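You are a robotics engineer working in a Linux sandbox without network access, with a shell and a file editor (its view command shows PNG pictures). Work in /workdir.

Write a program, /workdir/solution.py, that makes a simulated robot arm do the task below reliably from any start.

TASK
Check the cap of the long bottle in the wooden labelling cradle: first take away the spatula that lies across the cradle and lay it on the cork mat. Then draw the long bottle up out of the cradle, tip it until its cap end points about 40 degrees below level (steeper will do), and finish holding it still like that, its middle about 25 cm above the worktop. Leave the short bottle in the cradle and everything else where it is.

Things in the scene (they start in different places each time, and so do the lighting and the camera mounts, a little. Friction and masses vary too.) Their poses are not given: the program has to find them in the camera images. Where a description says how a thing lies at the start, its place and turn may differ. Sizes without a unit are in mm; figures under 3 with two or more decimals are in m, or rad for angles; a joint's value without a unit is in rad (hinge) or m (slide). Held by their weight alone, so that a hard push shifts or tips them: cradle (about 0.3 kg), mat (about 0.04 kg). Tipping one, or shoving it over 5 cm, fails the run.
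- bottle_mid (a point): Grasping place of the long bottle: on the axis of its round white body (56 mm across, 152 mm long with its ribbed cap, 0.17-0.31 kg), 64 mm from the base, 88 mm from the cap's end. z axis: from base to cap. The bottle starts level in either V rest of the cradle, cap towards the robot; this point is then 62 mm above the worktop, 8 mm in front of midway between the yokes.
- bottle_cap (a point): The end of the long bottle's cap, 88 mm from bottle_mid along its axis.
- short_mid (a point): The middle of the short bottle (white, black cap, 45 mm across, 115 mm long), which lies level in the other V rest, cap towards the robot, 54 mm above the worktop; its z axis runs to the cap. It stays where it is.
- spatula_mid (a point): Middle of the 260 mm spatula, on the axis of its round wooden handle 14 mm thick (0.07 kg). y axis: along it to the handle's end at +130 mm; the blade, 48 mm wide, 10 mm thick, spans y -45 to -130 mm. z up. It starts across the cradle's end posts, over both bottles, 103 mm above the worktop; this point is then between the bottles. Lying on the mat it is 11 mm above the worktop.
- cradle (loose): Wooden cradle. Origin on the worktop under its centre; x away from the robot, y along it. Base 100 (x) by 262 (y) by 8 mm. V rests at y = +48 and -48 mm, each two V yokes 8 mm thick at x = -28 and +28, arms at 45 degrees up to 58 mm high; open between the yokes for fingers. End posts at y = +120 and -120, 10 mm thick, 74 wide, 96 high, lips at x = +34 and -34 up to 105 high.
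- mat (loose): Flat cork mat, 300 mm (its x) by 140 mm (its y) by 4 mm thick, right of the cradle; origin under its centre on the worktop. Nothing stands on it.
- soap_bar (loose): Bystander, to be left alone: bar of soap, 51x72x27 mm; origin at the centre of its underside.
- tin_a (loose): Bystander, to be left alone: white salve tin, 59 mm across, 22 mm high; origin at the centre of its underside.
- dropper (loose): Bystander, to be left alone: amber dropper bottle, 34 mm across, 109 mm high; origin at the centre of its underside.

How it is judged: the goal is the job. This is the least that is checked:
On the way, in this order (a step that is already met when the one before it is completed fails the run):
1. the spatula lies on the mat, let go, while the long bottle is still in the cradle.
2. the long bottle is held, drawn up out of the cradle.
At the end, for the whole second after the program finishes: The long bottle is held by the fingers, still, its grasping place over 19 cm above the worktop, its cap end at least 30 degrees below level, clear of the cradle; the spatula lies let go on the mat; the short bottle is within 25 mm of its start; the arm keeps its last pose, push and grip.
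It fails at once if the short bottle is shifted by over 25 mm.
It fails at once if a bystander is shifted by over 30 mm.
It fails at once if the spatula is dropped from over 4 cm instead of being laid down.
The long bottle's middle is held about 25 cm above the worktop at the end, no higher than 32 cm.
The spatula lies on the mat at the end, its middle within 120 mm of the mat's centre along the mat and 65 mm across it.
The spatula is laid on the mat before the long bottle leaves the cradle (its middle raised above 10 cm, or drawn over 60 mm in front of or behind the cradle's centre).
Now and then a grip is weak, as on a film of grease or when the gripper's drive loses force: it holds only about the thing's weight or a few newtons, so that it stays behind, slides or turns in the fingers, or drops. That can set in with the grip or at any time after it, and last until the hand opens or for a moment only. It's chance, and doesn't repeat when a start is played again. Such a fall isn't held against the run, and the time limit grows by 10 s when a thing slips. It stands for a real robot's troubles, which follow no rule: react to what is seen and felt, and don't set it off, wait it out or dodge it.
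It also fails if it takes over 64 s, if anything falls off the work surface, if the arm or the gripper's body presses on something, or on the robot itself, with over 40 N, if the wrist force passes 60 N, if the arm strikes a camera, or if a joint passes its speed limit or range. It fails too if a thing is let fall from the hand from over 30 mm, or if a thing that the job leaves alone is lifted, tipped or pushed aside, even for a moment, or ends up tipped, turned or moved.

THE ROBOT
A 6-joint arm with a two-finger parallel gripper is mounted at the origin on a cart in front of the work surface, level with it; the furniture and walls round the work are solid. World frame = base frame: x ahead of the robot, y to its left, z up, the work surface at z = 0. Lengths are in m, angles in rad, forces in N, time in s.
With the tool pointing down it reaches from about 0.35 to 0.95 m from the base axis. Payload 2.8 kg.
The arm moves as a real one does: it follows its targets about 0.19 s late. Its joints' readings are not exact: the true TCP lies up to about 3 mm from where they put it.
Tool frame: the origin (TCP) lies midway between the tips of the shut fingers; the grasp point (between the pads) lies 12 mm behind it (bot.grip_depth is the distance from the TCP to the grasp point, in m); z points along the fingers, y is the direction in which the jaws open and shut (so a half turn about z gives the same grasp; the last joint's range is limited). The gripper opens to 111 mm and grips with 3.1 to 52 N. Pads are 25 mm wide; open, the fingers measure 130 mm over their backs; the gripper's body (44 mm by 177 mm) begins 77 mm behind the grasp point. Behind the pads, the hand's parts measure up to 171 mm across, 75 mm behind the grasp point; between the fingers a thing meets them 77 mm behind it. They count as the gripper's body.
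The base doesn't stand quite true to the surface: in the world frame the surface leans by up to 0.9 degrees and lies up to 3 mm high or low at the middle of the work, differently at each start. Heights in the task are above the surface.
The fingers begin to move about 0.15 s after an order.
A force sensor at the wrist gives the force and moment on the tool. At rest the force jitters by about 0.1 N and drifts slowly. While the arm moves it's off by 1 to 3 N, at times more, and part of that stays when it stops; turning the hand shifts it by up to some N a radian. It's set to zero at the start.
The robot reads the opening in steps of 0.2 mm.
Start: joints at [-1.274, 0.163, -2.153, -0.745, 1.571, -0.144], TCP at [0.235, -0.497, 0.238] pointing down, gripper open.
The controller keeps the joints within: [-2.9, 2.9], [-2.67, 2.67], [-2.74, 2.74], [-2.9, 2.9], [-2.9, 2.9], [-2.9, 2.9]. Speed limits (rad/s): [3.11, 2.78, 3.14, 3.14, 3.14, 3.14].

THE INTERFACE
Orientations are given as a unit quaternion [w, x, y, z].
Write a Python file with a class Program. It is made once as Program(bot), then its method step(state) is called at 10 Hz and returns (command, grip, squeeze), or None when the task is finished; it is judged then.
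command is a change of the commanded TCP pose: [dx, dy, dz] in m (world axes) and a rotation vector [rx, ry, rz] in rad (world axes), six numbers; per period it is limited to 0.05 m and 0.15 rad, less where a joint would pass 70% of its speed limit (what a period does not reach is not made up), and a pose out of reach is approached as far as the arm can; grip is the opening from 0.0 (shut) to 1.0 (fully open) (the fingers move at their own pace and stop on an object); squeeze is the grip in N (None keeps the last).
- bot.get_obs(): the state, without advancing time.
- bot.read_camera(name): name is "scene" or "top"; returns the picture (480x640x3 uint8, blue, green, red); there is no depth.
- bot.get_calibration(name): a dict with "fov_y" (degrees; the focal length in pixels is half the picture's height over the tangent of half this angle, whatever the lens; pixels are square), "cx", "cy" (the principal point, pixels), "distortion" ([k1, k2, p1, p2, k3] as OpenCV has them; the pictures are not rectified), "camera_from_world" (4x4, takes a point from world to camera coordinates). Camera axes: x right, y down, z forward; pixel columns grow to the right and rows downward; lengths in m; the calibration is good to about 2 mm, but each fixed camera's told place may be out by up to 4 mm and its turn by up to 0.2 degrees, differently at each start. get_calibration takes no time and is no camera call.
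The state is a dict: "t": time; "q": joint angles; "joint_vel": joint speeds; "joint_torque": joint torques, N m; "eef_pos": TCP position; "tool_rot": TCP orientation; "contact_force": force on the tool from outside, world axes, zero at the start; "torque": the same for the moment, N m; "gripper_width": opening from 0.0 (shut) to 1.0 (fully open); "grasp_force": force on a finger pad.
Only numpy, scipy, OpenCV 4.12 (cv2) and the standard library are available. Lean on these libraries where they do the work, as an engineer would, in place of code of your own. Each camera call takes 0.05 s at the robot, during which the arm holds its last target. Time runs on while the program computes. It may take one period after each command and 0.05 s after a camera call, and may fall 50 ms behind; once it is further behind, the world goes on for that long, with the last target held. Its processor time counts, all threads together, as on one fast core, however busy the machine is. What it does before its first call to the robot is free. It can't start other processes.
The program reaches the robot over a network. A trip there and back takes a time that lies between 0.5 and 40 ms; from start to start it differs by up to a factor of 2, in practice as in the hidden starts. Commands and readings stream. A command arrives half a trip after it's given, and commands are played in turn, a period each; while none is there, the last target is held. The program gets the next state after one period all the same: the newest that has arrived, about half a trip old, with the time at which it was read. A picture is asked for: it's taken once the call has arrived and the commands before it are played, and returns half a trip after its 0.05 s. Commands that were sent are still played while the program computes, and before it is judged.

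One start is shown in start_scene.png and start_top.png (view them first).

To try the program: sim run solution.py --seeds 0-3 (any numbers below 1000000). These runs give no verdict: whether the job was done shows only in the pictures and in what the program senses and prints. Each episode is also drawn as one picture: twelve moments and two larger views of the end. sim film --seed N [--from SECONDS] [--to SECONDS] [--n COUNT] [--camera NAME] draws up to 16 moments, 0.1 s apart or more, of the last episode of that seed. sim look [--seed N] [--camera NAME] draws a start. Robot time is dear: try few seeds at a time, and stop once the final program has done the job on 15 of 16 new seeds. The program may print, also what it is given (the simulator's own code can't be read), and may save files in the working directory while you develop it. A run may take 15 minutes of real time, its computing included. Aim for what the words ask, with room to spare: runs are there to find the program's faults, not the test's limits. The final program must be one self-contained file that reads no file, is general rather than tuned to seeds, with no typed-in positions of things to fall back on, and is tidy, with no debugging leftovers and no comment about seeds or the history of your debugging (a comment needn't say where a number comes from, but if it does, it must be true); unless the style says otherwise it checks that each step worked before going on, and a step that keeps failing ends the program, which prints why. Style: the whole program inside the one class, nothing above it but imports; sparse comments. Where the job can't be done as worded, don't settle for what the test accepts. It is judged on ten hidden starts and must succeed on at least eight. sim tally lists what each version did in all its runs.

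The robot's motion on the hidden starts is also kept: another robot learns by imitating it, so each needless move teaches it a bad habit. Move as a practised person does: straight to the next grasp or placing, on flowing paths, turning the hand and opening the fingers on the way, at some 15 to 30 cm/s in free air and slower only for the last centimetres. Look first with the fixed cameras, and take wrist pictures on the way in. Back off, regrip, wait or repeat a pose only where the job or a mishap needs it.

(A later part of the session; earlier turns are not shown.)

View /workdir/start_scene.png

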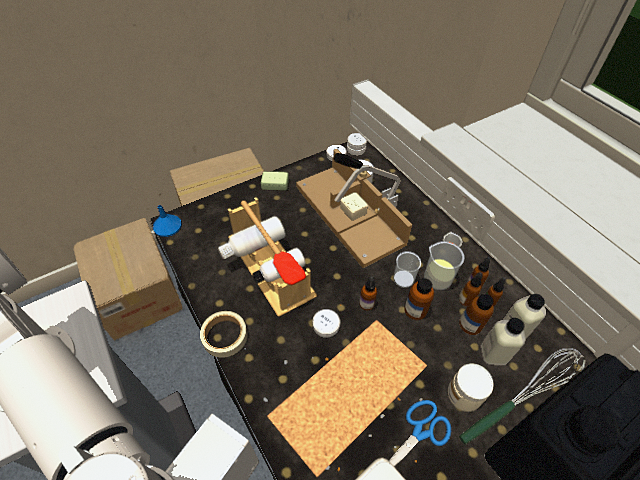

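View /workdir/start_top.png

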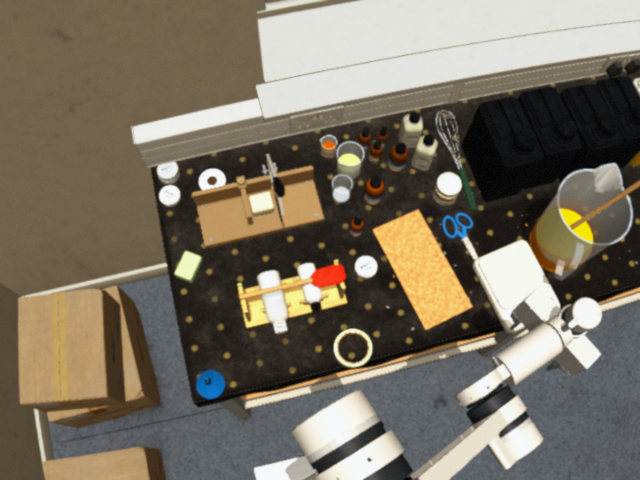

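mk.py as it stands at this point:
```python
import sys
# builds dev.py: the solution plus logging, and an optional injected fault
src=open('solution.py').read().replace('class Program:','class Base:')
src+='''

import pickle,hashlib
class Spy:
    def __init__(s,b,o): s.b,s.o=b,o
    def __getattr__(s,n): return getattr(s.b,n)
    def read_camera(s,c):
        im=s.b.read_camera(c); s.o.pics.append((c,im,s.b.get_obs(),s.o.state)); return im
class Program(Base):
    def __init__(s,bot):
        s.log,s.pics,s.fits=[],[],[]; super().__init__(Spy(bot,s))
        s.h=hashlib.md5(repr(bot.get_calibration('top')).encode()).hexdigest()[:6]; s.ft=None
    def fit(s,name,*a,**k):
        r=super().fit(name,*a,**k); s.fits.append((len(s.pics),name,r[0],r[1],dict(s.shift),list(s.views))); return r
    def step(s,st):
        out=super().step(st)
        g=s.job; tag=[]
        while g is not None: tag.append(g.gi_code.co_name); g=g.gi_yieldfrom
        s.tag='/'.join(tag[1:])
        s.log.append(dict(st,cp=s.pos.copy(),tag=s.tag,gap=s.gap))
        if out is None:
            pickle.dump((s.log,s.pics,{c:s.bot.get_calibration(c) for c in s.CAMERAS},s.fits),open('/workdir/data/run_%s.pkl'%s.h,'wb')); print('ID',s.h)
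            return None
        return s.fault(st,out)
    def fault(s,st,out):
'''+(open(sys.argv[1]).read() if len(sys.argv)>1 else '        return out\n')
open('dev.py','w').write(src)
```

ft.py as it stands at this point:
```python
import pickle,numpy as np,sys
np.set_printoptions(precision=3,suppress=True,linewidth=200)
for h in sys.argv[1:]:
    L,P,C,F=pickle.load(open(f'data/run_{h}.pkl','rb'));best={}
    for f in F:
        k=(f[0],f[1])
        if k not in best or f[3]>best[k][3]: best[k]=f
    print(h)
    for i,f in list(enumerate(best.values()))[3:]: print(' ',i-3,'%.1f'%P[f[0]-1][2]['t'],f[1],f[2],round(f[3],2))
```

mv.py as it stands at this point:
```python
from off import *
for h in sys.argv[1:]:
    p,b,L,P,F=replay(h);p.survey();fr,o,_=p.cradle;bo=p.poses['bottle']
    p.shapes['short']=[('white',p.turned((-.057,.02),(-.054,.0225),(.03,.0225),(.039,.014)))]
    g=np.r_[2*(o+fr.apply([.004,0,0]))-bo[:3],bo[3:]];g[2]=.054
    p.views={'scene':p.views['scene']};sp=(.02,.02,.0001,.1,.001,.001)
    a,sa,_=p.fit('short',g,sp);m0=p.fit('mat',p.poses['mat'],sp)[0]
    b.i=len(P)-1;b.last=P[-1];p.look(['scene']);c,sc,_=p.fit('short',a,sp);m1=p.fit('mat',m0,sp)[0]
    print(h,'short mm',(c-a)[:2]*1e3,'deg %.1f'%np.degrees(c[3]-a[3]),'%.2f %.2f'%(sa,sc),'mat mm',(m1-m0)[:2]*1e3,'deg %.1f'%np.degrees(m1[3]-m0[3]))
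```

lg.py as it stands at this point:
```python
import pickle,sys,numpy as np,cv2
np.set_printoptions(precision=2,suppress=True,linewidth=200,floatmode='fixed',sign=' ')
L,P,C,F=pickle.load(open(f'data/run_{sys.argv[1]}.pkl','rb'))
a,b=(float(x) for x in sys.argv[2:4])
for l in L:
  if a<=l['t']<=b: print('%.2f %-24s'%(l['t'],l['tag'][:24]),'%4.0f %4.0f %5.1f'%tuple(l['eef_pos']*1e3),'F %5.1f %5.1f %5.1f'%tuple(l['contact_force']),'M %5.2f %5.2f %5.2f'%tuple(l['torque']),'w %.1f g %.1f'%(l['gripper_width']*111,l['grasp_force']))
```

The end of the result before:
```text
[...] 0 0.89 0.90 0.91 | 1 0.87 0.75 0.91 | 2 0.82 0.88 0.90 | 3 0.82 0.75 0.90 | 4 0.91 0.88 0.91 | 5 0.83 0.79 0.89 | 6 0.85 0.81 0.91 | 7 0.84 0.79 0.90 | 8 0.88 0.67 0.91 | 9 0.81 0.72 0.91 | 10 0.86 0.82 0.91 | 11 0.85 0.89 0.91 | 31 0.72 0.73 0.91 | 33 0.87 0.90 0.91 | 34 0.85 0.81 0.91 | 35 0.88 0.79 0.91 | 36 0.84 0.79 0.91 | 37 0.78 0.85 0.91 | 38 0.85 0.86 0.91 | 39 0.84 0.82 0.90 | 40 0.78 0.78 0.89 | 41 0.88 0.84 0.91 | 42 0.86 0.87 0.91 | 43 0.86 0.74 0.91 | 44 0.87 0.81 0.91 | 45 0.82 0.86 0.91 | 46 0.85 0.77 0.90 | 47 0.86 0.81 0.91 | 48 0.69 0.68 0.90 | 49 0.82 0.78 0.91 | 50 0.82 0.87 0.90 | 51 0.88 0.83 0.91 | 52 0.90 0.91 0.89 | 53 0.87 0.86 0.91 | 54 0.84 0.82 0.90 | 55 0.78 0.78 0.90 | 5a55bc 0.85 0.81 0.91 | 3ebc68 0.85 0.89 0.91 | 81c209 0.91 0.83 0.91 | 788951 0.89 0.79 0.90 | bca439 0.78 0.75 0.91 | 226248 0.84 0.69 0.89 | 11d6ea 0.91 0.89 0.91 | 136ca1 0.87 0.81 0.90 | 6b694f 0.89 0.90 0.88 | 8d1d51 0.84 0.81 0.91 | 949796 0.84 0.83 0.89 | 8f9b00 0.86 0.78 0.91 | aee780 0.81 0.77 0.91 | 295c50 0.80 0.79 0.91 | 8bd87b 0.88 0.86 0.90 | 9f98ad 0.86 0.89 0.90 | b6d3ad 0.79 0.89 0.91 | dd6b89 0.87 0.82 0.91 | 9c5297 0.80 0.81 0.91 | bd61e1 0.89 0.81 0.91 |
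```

```bash
cd /workdir; python3 mk.py; sim run dev.py --seeds 31,24,40,44 | tee out.txt; ids=$(awk '/ID/{print $2}' out.txt); python3 ft.py $ids; python3 mv.py $ids; set -- $ids; python3 lg.py $1 3 5.6;python3 lg.py $1 8 9.8
```

```text
seed 31: ran (16.52 s, 0.4 s of it while the program computed)
  peaks (forces smoothed over 0.04 s; joint_speed as a share of its limit): {'wrist_N': 8.14, 'joint_speed': 0.45}
  printed:
    Done: the spatula is on the mat and the bottle is held cap down.
    ID 417bda
seed 24: ran (17.2 s, 0.27 s of it while the program computed)
  peaks (forces smoothed over 0.04 s; joint_speed as a share of its limit): {'wrist_N': 9.34, 'joint_speed': 0.45}
  printed:
    Done: the spatula is on the mat and the bottle is held cap down.
    ID aee780
seed 40: ran (16.78 s, 0.26 s of it while the program computed)
  peaks (forces smoothed over 0.04 s; joint_speed as a share of its limit): {'wrist_N': 22.31, 'joint_speed': 0.44}
  printed:
    Done: the spatula is on the mat and the bottle is held cap down.
    ID 74f0d2
seed 44: ran (16.27 s, 0.28 s of it while the program computed)
  peaks (forces smoothed over 0.04 s; joint_speed as a share of its limit): {'wrist_N': 15.68, 'joint_speed': 0.43}
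  printed:
    Done: the spatula is on the mat and the bottle is held cap down.
    ID 096c6a
seed 24 drawn, picture: /workdir/pics/film_90_24.png
seed 31 drawn, picture: /workdir/pics/film_90_31.png
seed 40 drawn, picture: /workdir/pics/film_90_40.png
seed 44 drawn, picture: /workdir/pics/film_90_44.png
4 run
417bda
  0 6.5 spatula [ 0.568 -0.241  0.234  2.666  0.004  0.413] 0.79
  1 12.1 spatula [ 0.548 -0.334  0.009  2.972 -0.008  0.006] 0.67
  2 14.6 bottle [ 0.575 -0.065  0.245  3.085  0.785  0.089] 0.82
  3 15.1 bottle [ 0.575 -0.067  0.246  3.083  0.785 -0.449] 0.78
aee780
  0 6.7 spatula [ 0.608 -0.255  0.231  2.842  0.013  0.49 ] 0.5
  1 12.7 spatula [ 0.599 -0.36   0.009  3.078 -0.008  0.004] 0.63
  2 15.3 bottle [ 0.577 -0.033  0.247  3.118  0.782  0.474] 0.85
  3 15.8 bottle [ 0.576 -0.034  0.247  3.112  0.785  0.481] 0.85
74f0d2
  0 6.8 spatula [ 0.518 -0.242  0.231  2.809 -0.002  0.186] 0.83
  1 12.3 spatula [ 0.5   -0.353  0.014  3.125  0.005  0.001] 0.54
  2 14.9 bottle [ 0.581 -0.031  0.248  2.73   0.796 -0.095] 0.76
  3 15.4 bottle [ 0.581 -0.031  0.248  2.72   0.8   -0.071] 0.81
096c6a
  0 6.1 spatula [ 0.57  -0.261  0.236  2.826  0.     0.29 ] 0.75
  1 11.8 spatula [ 0.561 -0.36   0.01   3.131 -0.005  0.002] 0.82
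  2 14.4 bottle [ 0.581 -0.003  0.243 -2.899  0.786  0.016] 0.89
  3 14.8 bottle [ 0.581 -0.004  0.244 -2.902  0.792 -0.016] 0.88
417bda short mm [0.    0.923] deg 1.4 0.63 0.65 mat mm [-0.077  0.036] deg 0.0
aee780 short mm [-0.309  2.299] deg 0.7 0.63 0.75 mat mm [-0.087 -0.074] deg 0.0
74f0d2 short mm [-1.624 -2.639] deg -0.5 0.77 0.80 mat mm [ 1.43 -1.35] deg 0.0
096c6a short mm [ 1.581 -1.54 ] deg 1.0 0.50 0.73 mat mm [-0.041 -0.046] deg -0.0
3.04 clear_spatula/pick/move   572  -74 208.7 F  -0.2   0.9  -1.5 M  0.03  0.25  0.03 w 46.0 g 0.0
3.14 clear_spatula/pick/move   588  -55 202.8 F   0.5   0.4  -0.2 M  0.05  0.23  0.01 w 46.0 g 0.0
3.24 clear_spatula/pick/move   602  -39 190.5 F  -0.8   0.1   3.1 M  0.08  0.22  0.00 w 46.0 g 0.0
3.34 clear_spatula/pick/move   610  -28 170.7 F  -0.5  -0.1  -1.0 M  0.06  0.21  0.01 w 46.0 g 0.0
3.44 clear_spatula/pick/move   612  -24 148.4 F  -1.2  -0.7   0.5 M  0.05  0.25  0.01 w 46.0 g 0.0
3.54 clear_spatula/pick/move   613  -23 130.3 F  -0.1  -0.4  -1.4 M  0.03  0.27  0.01 w 46.0 g 0.0
3.64 clear_spatula/pick/move   613  -22 118.4 F  -0.3  -0.6  -0.7 M  0.03  0.28 -0.02 w 46.0 g 0.0
3.74 clear_spatula/pick/move   614  -23 111.6 F   0.7  -0.4   1.0 M  0.03  0.28  0.01 w 46.0 g 0.0
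3.84 clear_spatula/pick/pause  615  -23 105.8 F  -0.1  -0.6  -0.0 M  0.02  0.25  0.01 w 46.0 g 0.0
3.94 clear_spatula/pick/pause  615  -23  99.6 F  -1.3  -0.4  -0.1 M  0.03  0.27  0.01 w 46.0 g 0.0
4.04 clear_spatula/pick/wait_  615  -23  95.4 F   0.5  -0.3  -0.3 M  0.02  0.27  0.00 w 46.0 g 0.0
4.14 clear_spatula/pick/wait_  615  -23  94.5 F  -0.0  -0.2  -0.5 M  0.04  0.26 -0.00 w 45.1 g 0.0
4.24 clear_spatula/pick/wait_  616  -23  94.9 F   0.0  -0.4   0.1 M  0.03  0.26 -0.03 w 35.6 g 0.0
4.34 clear_spatula/pick/wait_  616  -23  95.1 F  -0.1   0.1   0.1 M  0.04  0.35  0.01 w 23.7 g 0.3
4.44 clear_spatula/lay_spatul  616  -23  95.1 F  -0.3  -0.5   1.7 M  0.07  0.20  0.05 w 13.0 g 24.8
4.54 clear_spatula/lay_spatul  616  -23  95.0 F  -2.1   0.2   5.0 M  0.14  0.24  0.06 w 13.0 g 24.8
4.64 clear_spatula/lay_spatul  616  -23  95.0 F  -2.0   0.2   5.1 M  0.13  0.24  0.05 w 13.0 g 24.8
4.74 clear_spatula/lay_spatul  616  -23  95.6 F  -0.0   0.2  -1.7 M  0.06  0.35  0.01 w 13.0 g 24.8
4.84 clear_spatula/lay_spatul  617  -24 101.6 F  -0.4   0.6  -1.9 M  0.06  0.33  0.00 w 13.0 g 24.8
4.94 clear_spatula/lay_spatul  618  -24 114.9 F   0.1   2.2  -1.7 M  0.04  0.33  0.00 w 13.0 g 24.8
5.04 clear_spatula/lay_spatul  618  -24 132.3 F   0.2   1.0  -1.8 M  0.06  0.32  0.02 w 13.0 g 24.8
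5.14 clear_spatula/lay_spatul  618  -24 153.9 F   0.5   0.5  -3.0 M  0.09  0.32  0.02 w 13.0 g 24.8
5.24 clear_spatula/lay_spatul  617  -29 177.9 F  -1.2  -1.8  -2.7 M  0.13  0.28  0.03 w 13.0 g 24.8
5.34 clear_spatula/lay_spatul  614  -42 197.9 F  -0.6  -0.8  -0.9 M  0.09  0.27  0.01 w 13.0 g 24.8
5.44 clear_spatula/lay_spatul  607  -61 209.5 F   0.1   0.4  -0.2 M  0.02  0.30  0.01 w 13.0 g 24.8
5.54 clear_spatula/lay_spatul  602  -83 216.5 F   1.6   1.0  -0.0 M -0.03  0.26 -0.01 w 13.0 g 24.8
8.03 clear_spatula/lay_spatul  545 -327  10.5 F  -0.1   0.4  -0.1 M  0.04  0.03 -0.02 w 13.0 g 24.8
8.12 clear_spatula/lay_spatul  545 -328   9.6 F  -0.3  -0.2  -0.6 M  0.01  0.01  0.02 w 13.0 g 24.8
8.22 clear_spatula/lay_spatul  546 -329   8.3 F  -0.5   0.4  -0.4 M  0.02  0.01 -0.00 w 13.0 g 24.8
8.32 clear_spatula/lay_spatul  546 -329   6.8 F  -0.9   0.3  -0.6 M -0.01  0.02  0.00 w 13.0 g 24.8
8.43 clear_spatula/lay_spatul  546 -329   5.4 F  -1.0   0.1   1.5 M  0.04  0.01  0.01 w 13.0 g 24.8
8.53 clear_spatula/lay_spatul  546 -329   4.3 F  -2.4   0.2   3.1 M  0.06  0.06  0.03 w 13.0 g 24.8
8.62 clear_spatula/lay_spatul  546 -329   3.3 F  -2.2  -0.8   6.1 M -0.07  0.07 -0.08 w 13.0 g 25.0
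8.72 clear_spatula/lay_spatul  546 -329   3.1 F  -2.8  -0.0   7.9 M  0.06  0.18 -0.09 w 13.0 g 25.0
8.82 clear_spatula/lay_spatul  546 -329   3.5 F  -2.0  -0.4   3.1 M -0.02  0.04 -0.02 w 13.0 g 25.0
8.93 clear_spatula/lay_spatul  547 -329   4.7 F   0.3   0.1   0.9 M -0.01 -0.28 -0.01 w 13.0 g 25.0
9.03 pick/move                 547 -329   6.2 F  -1.0  -0.2  -0.2 M  0.01 -0.01  0.01 w 13.9 g 0.0
9.12 pick/move                 547 -330   7.7 F  -0.7  -0.3  -0.3 M  0.01 -0.03  0.01 w 23.4 g 0.0
9.22 pick/move                 547 -330   8.9 F   0.2   0.2  -0.6 M  0.00  0.01 -0.01 w 35.4 g 0.0
9.32 pick/move                 547 -330  12.6 F  -0.4  -0.8  -0.2 M -0.02 -0.00  0.00 w 47.5 g 0.0
9.43 pick/move                 546 -329  20.7 F   0.2  -0.0  -1.4 M  0.02  0.01 -0.02 w 59.9 g 0.0
9.53 pick/move                 546 -329  35.3 F   0.6   0.1   0.3 M -0.01 -0.00  0.03 w 72.3 g 0.0
9.62 pick/move                 546 -329  55.3 F  -0.2   0.9  -1.1 M  0.01  0.00  0.02 w 82.0 g 0.0
9.72 pick/move                 546 -329  79.3 F  -0.8   1.8  -1.5 M -0.02 -0.00 -0.00 w 83.8 g 0.0
```

View /workdir/pics/film_90_31.png

```bash
cd /workdir; sed -n 1,330p solution.py; awk 'length>120' solution.py; wc -l solution.py
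```

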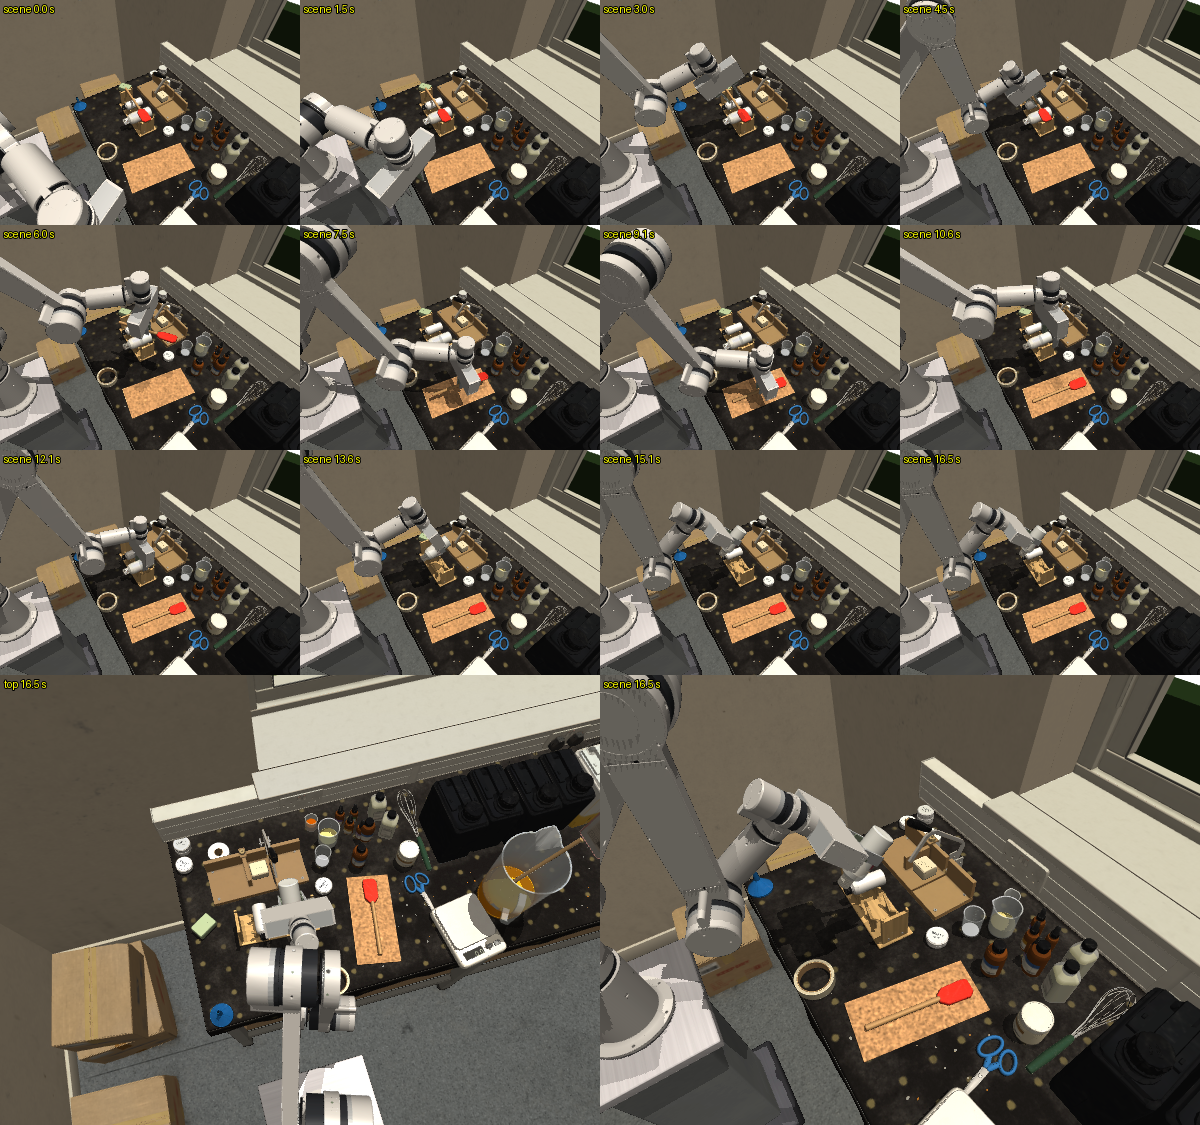

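```text
import cv2
import numpy as np
from scipy.optimize import least_squares
from scipy.spatial.transform import Rotation as Rot


class Program:
    """Lays the spatula on the mat, then lifts the long bottle and holds it cap down.

    A thing's pose is (x, y, z, yaw, pitch, roll). Its x axis runs to the handle's end or to
    the cap, so a positive pitch lowers that end. The hand's aim is (yaw, tilt, lean): from
    straight down, it tilts about the jaws' axis and leans about the held thing's axis.
    """

    class Failed(Exception):
        pass

    CAMERAS = ("top", "scene")
    AREA = (0.30, 0.96, -0.62, 0.30)  # x and y range searched
    CELL = 0.004
    SIGHT_OFFSET = (0.0015, 0.004, 0.0)  # hand-eye correction: where things appear, less where the arm finds them
    UP = np.array([0.0, 0.0, 1.0])
    STROKE = 0.111
    SPEED, SLOW, ACCEL, TURN_RATE = 0.27, 0.06, 0.6, 1.1
    TRAVEL_Z, CARRY_Z, TOUCH_Z = 0.195, 0.22, 0.011
    HOLD_Z, HOLD_TILT = 0.25, np.radians(44)
    HOLD_REACH = 0.58  # much nearer in, the tipped hand folds the elbow to its limit
    FAR_X = 0.665  # the hand's working room behind the cradle ends here, at tall fixed equipment
    TRIES = 5
    # along: where on the axis to grip; depth: how far the tips go below the axis;
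    # bias: preferred hand yaw, from straight outward; rests: heights at which it may lie.
    THINGS = {
        "spatula": dict(width=0.014, gap=0.046, squeeze=25.0, along=-0.015, span=(-0.03, 0.06), depth=0.010,
                        bias=-0.8, rests=(0.009, 0.055, 0.103)),
        "bottle": dict(width=0.056, gap=0.084, squeeze=40.0, along=-0.005, span=(-0.04, 0.03), depth=0.014,
                       bias=0.0, rests=(0.028, 0.062, 0.105))}
    # Standard deviations of a guessed pose.
    LEVEL = (0.05, 0.05, 0.002, 0.3, 0.01, 0.02)
    LOOSE = (0.05, 0.05, 0.03, 0.3, 0.3, 0.5)
    IN_HAND = (0.008, 0.008, 0.006, 0.02, 0.3, 0.5)

    def __init__(self, bot):
        cv2.setNumThreads(1)
        self.bot = bot
        # Each shape is a list of convex parts with their colours.
        self.shapes = {
            "spatula": [("red", self.slab(0.004, (-0.045, 0.008), (-0.064, 0.023), (-0.119, 0.024), (-0.130, 0.015))),
                        ("warm", self.turned((-0.045, 0.007), (0.130, 0.007)))],
            "bottle": [("white", self.turned((-0.064, 0.025), (-0.060, 0.028), (0.048, 0.028),
                                             (0.057, 0.023), (0.062, 0.015))),
                       ("white", self.turned((0.060, 0.015), (0.088, 0.015)))],
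            "mat": [("warm", self.slab(0.002, (-0.15, 0.07), (0.15, 0.07)))]}
        self.lens, self.matrix, self.shift = {}, {}, {}
        for cam in self.CAMERAS:
            cal = bot.get_calibration(cam)
            f = 240 / np.tan(np.radians(cal["fov_y"]) / 2)
            k = np.array([[f, 0, cal["cx"]], [0, f, cal["cy"]], [0, 0, 1]])
            self.lens[cam] = cv2.initUndistortRectifyMap(
                k, np.array(cal["distortion"], float), None, k, (640, 480), cv2.CV_16SC2)
            self.matrix[cam] = k @ np.array(cal["camera_from_world"])[:3]
            self.matrix[cam][:, 3] += self.matrix[cam][:, :3] @ self.SIGHT_OFFSET
            self.shift[cam] = np.zeros(2)
        self.poses = {}
        self.pad_forces = []
        self.mishaps = []
        self.disturbed = set()
        self.gap, self.squeeze = self.STROKE, None
        self.job = self.run()

    def step(self, state):
        self.state = state
        self.pad_forces = self.pad_forces[-2:] + [state["grasp_force"]]
        try:
            return next(self.job), self.gap / self.STROKE, self.squeeze
        except StopIteration:
            return None
        except self.Failed as reason:
            print("Stopped:", reason)
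            return None

    # ---- The job ----

    def run(self):
        self.take_up_pose()
        self.aim = np.array([self.rot.as_euler("ZYX")[0], 0, 0])
        self.home = self.pos, self.aim
        self.survey()
        yield from self.clear_spatula()
        for _ in range(self.TRIES):
            gripped = yield from self.pick("bottle", look=True)
            if gripped and not (self.confirm("spatula", 0.4) and self.on_mat()):
                yield from self.let_go("bottle")
                yield from self.find_again("spatula")
                yield from self.clear_spatula()
            elif gripped and (yield from self.tip_bottle()):
                print("Done: the spatula is on the mat and the bottle is held cap down"
                      + (", though the grip feels weak." if self.weak() else "."))
                return
            else:
                yield from self.let_go("bottle")
                yield from self.find_again("bottle")
        raise self.Failed(f"could not lift and hold the bottle in {self.TRIES} tries")

    def survey(self):
        def find(name, guesses, slack):
            self.poses[name], support, shifts = max(
                (self.fit(name, guess, self.LEVEL, slack) for guess in guesses), key=lambda f: f[1])
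            if support < 0.5:
                raise self.Failed(f"cannot see the {name}")
            return shifts

        self.look()
        # The spatula's known height brings the two cameras into agreement.
        self.shift = find("spatula", self.search("spatula", 0.103), 1.3)
        spatula = self.poses["spatula"]
        outward = self.line_up(spatula[3] + np.pi / 2, spatula)
        rests = self.placed(np.r_[spatula[:2], 0.062, outward, 0, 0], [[-0.008, 0.048, 0], [-0.008, -0.048, 0]])
        find("bottle", [np.r_[rest, outward + np.pi, 0, 0] for rest in rests], 0.3)
        find("mat", self.search("mat", 0.002)[:1], 1.0)
        self.map_cradle()
        self.map_obstacles()

    def clear_spatula(self):
        for _ in range(self.TRIES):
            if self.on_mat():
                return
            if (yield from self.pick("spatula")) and (yield from self.lay_spatula()):
                return
            yield from self.let_go("spatula")
            yield from self.find_again("spatula")
        if not self.on_mat():
            raise self.Failed(f"could not lay the spatula on the mat in {self.TRIES} tries")

    def on_mat(self):
        mat = self.poses["mat"]
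        points = self.placed(self.poses["spatula"], [[0, 0, 0], [-0.13, 0, 0], [0.13, 0, 0]])
        local = np.abs(Rot.from_euler("z", -mat[3]).apply(points - mat[:3]))
        return np.all(local[0] < (0.09, 0.045, 0.025)) and np.all(local[1:, 1:] < (0.08, 0.03))

    def pick(self, name, look=False):
        """Reaches for the thing and grips it; with look, takes pictures while the fingers close."""
        thing = self.THINGS[name]
        target, aim, self.gap = self.choose_grip(name)
        self.squeeze = thing["squeeze"]
        end = self.at(target, max(target[2], self.TOUCH_Z))
        route = [end]
        if np.linalg.norm((end - self.pos)[:2]) > 0.02 or np.abs(self.aim - aim).max() > 0.2:
            route = self.over(end, max(self.TRAVEL_Z, end[2] + 0.11)) + route
        else:
            yield from self.wait_for(lambda: self.width() > self.gap - 0.004, 12)
        wary = name in self.disturbed
        if not (yield from self.move(route, aim, turn=(0.1, 0.7), slow=(0, 0.05 if wary else 0.02),
                                     creep=0.025 if wary else self.SLOW)):
            fingertips = [self.pos + self.rot.apply([0, side * (self.gap / 2 + 0.005), 0]) for side in (-1, 1)]
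            self.obstacles = np.vstack([self.obstacles, fingertips])
            self.disturbed.add(name)
            return False
        if target[2] < end[2]:
            yield from self.touch_down(end[2] - target[2] + 0.004, 0.001)
        yield from self.pause(1)
        self.gap = 0.0
        yield from self.pause(1)
        if look:
            self.look()
        yield from self.wait_for(lambda: self.state["grasp_force"] > 0.8 * self.squeeze and self.holds(name), 10)
        self.gripped_at = self.pos, self.aim
        self.held = self.in_hand(self.poses[name], (self.pos, self.rot))
        return self.holds(name) and not self.weak()

    def lay_spatula(self):
        glanced = False

        def trouble():
            nonlocal glanced
            if not self.holds("spatula") or (self.losing("spatula") and not glanced):
                return True
            if glanced or np.linalg.norm((self.pos - down[0])[:2]) > 0.07:
                return False
            glanced = True
            self.look(["scene"])
            seen, support = self.fit_in_hand("spatula", self.held)
            return support < 0.3 or abs(seen[4] - self.held[4]) > 0.2

        down, aim, last = self.way_down()
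        route = self.over(down[0], self.CARRY_Z) + down
        arrived = yield from self.move(route, aim, turn=(0.13, 0.72), slow=(0.008, last), stop=trouble)
        if not arrived and glanced and self.holds("spatula") and self.pos[2] > 0.025:
            print("The spatula has turned in the fingers.")
            yield from self.move([self.at(down[0], self.CARRY_Z)], aim)
            yield from self.pause(3)
            seen = self.see_in_hand("spatula")
            down, aim, last = self.way_down()
            arrived = yield from self.move([self.at(down[0], self.CARRY_Z)] + down, aim,
                                           slow=(0, last if seen else 0.14), stop=trouble)
            if self.holds("spatula") and self.pos[2] > 0.025:
                raise self.Failed("something keeps the spatula from reaching the mat")
        if glanced:  # no going back to the cradle from here
            self.gripped_at = self.pos, self.aim
        if not (arrived and (yield from self.touch_down(0.022, 0.003))):
            return False
        middle = self.at(self.pos + self.rot.apply(self.level_offset()), 0.011)
        self.poses["spatula"] = np.r_[middle, self.held_pose()[3], 0, 0]
        yield from self.pause(2)  # fingers that still press on the mat would drag it as they open
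        self.gap = 0.04
        yield from self.pause(1)
        return (yield from self.wait_for(lambda: self.width() > 0.0137, 10))

    def way_down(self):
        """Waypoints that lay the held spatula on the mat, the hand's aim, and the length to take slowly."""
        mat = self.poses["mat"]
        aim = np.array([self.line_up(mat[3], mat), 0, 0])
        rot = self.turn_of(aim)
        centred = self.at(mat[:3] - rot.apply(self.level_offset()), 0)
        spot = max((centred + rot.apply([0, side, 0]) for side in np.linspace(-0.03, 0.03, 13)),
                   key=lambda p: min(self.clearance(p, aim[0], 0.04), 0.025) - 0.2 * np.linalg.norm(p - centred))
        spot = self.at(spot, self.TOUCH_Z)
        if abs(self.held[4]) < 0.15:
            return [spot], aim, 0.012
        # It hangs aslant: set its lower end down, then swing it level about that end.
        low = min(rot.apply(self.placed(self.held, [[-0.13, 0, 0], [0.13, 0, 0]])), key=lambda p: p[2])
        length = np.linalg.norm(low)
        outward = self.at(low, 0) / np.linalg.norm(low[:2])
        slant = np.arcsin(-low[2] / length)
        arc = [spot + length * ((1 - np.cos(a)) * outward + np.sin(a) * self.UP) for a in np.linspace(slant, 0, 6)]
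        return arc, aim, length * slant + 0.02

    def level_offset(self):
        """Where the spatula's middle is in the hand once it lies level."""
        x, _, z = self.held[:3]
        return [np.copysign(np.hypot(x, z + self.THINGS["spatula"]["depth"]), x), 0, 0]

    def tip_bottle(self):
        """Lifts and tips the bottle, and checks by sight that it stays still at the right slant and height."""
        origin, origin_aim = self.gripped_at
        bearing = np.arctan2(origin[1], origin[0])
        centre = np.array([self.HOLD_REACH * np.cos(bearing), self.HOLD_REACH * np.sin(bearing), self.HOLD_Z])
        yaw = np.clip(origin_aim[0], bearing - 0.45, bearing + 0.45)
        way, first_pitch = -np.sign(np.cos(self.held[3])), self.held[4]
        rise, turn, slow = [self.at(origin, self.TRAVEL_Z)], (0.25, 1), (0.008, 0)
        for _ in range(self.TRIES):
            lack = max(0, self.HOLD_TILT - self.held_pose()[4])
            aim = yaw, np.clip(self.aim[1] + way * lack, -1.05, 1.05), 0
            end = centre - self.turn_of(aim).apply(self.held[:3])
            if not (yield from self.move(rise + [end], aim, turn, slow, rate=0.7, stop=lambda: self.losing("bottle"))):
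                return False
            rise, turn, slow = [], (0, 1), (0, 0)
            still = yield from self.watch_bottle()
            if not self.holds("bottle"):
                return False
            bottle = self.held_pose()
            if still and bottle[4] > np.radians(37) and abs(bottle[2] - self.HOLD_Z) < 0.025:
                return True
            print("The bottle has shifted in the fingers." if still else "The bottle is creeping in the fingers.")
            if not still and abs(self.held[4] - first_pitch) < 0.3:
                yield from self.move([self.at(origin, self.TRAVEL_Z)], origin_aim, rate=0.7)
                yield from self.pause(2)
                self.see_in_hand("bottle")
                if abs(self.held[4] - first_pitch) < 0.3:  # still level enough to go back for a new grip
                    return False
        raise self.Failed("the bottle does not keep still in the fingers")

    def watch_bottle(self):
        """Whether the bottle comes to rest in the hand; a grip that feels weak is watched for longer."""
        before = None
        for _ in range(4):
            periods = 3 if before is None or not self.weak() else 8
            if (yield from self.wait_for(lambda: not self.holds("bottle"), periods)):
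                return False
            if not self.see_in_hand("bottle"):
                print("The bottle cannot be made out in the hand; going by the feel of the grip.")
            ends = self.placed(self.held, [[-0.064, 0, 0], [0.064, 0, 0]])
            if before is not None and np.abs(ends - before).max() < 0.004:
                yield from self.pause(1)
                return True
            before = ends
        return False

    # ---- Mishaps ----

    def let_go(self, name):
        """Opens the hand, first setting down what it still holds."""
        if self.gap == 0 and self.holds(name):
            pos, aim = self.gripped_at
            route = [self.at(pos, min(self.pos[2], pos[2] + 0.01))]
            if np.linalg.norm((pos - self.pos)[:2]) > 0.008 or np.abs(aim - self.aim).max() > 0.1:
                route.insert(0, self.at(pos, max(self.pos[2], self.TRAVEL_Z)))
            if (yield from self.move(route, aim, turn=(0, 0.6), slow=(0, 0.03), creep=0.03,
                                     stop=lambda: not self.holds(name))):
                yield from self.touch_down(self.pos[2] - pos[2], 0.002)
                yield from self.pause(1)
        self.gap = self.THINGS[name]["gap"]
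        yield from self.pause(4)

    def find_again(self, name):
        """Finds a thing that slipped. Unless it stayed where it was, the arm first leaves the view."""
        print(f"The {name} is not where it should be at {self.state['t']:.1f} s; looking again.")
        self.mishaps.append(name)
        self.look()
        gripped = self.poses[name]
        if self.mishaps.count(name) != 3 and self.confirm(name):  # a third mishap calls for a clear view
            if np.linalg.norm(self.poses[name][:3] - gripped[:3]) < 0.012:
                self.poses[name] = gripped  # the fingers centred it there; a new line would shove it again
            return
        self.disturbed.add(name)
        pos, aim = self.home
        if not (yield from self.move(self.over(pos, pos[2]), aim, turn=(0.25, 1))):
            raise self.Failed("the arm cannot get out of the cameras' view")
        yield from self.pause(2)
        before = np.full(3, np.inf)
        for _ in range(6):
            self.look()
            pose, support = self.locate(name)
            if support > 0.45 and np.linalg.norm(pose[:3] - before) < 0.005:
                self.poses[name] = pose
                for other in set(self.poses) - {name}:
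                    self.confirm(other)
                self.map_obstacles()
                return
            before = pose[:3]
            yield from self.pause(1)
        raise self.Failed(f"cannot find the {name} lying still")

    # ---- Room for the hand ----

    def map_cradle(self):
        """Points on top of the cradle and the short bottle, from where the long bottle and the spatula lie."""
        bottle = self.poses["bottle"]
        frame = Rot.from_euler("z", bottle[3])
        side = np.sign(frame.inv().apply(self.poses["spatula"][:3] - bottle[:3])[1])
        origin = self.at(bottle, 0) + frame.apply([-0.008, side * 0.048, 0])
714 solution.py
```

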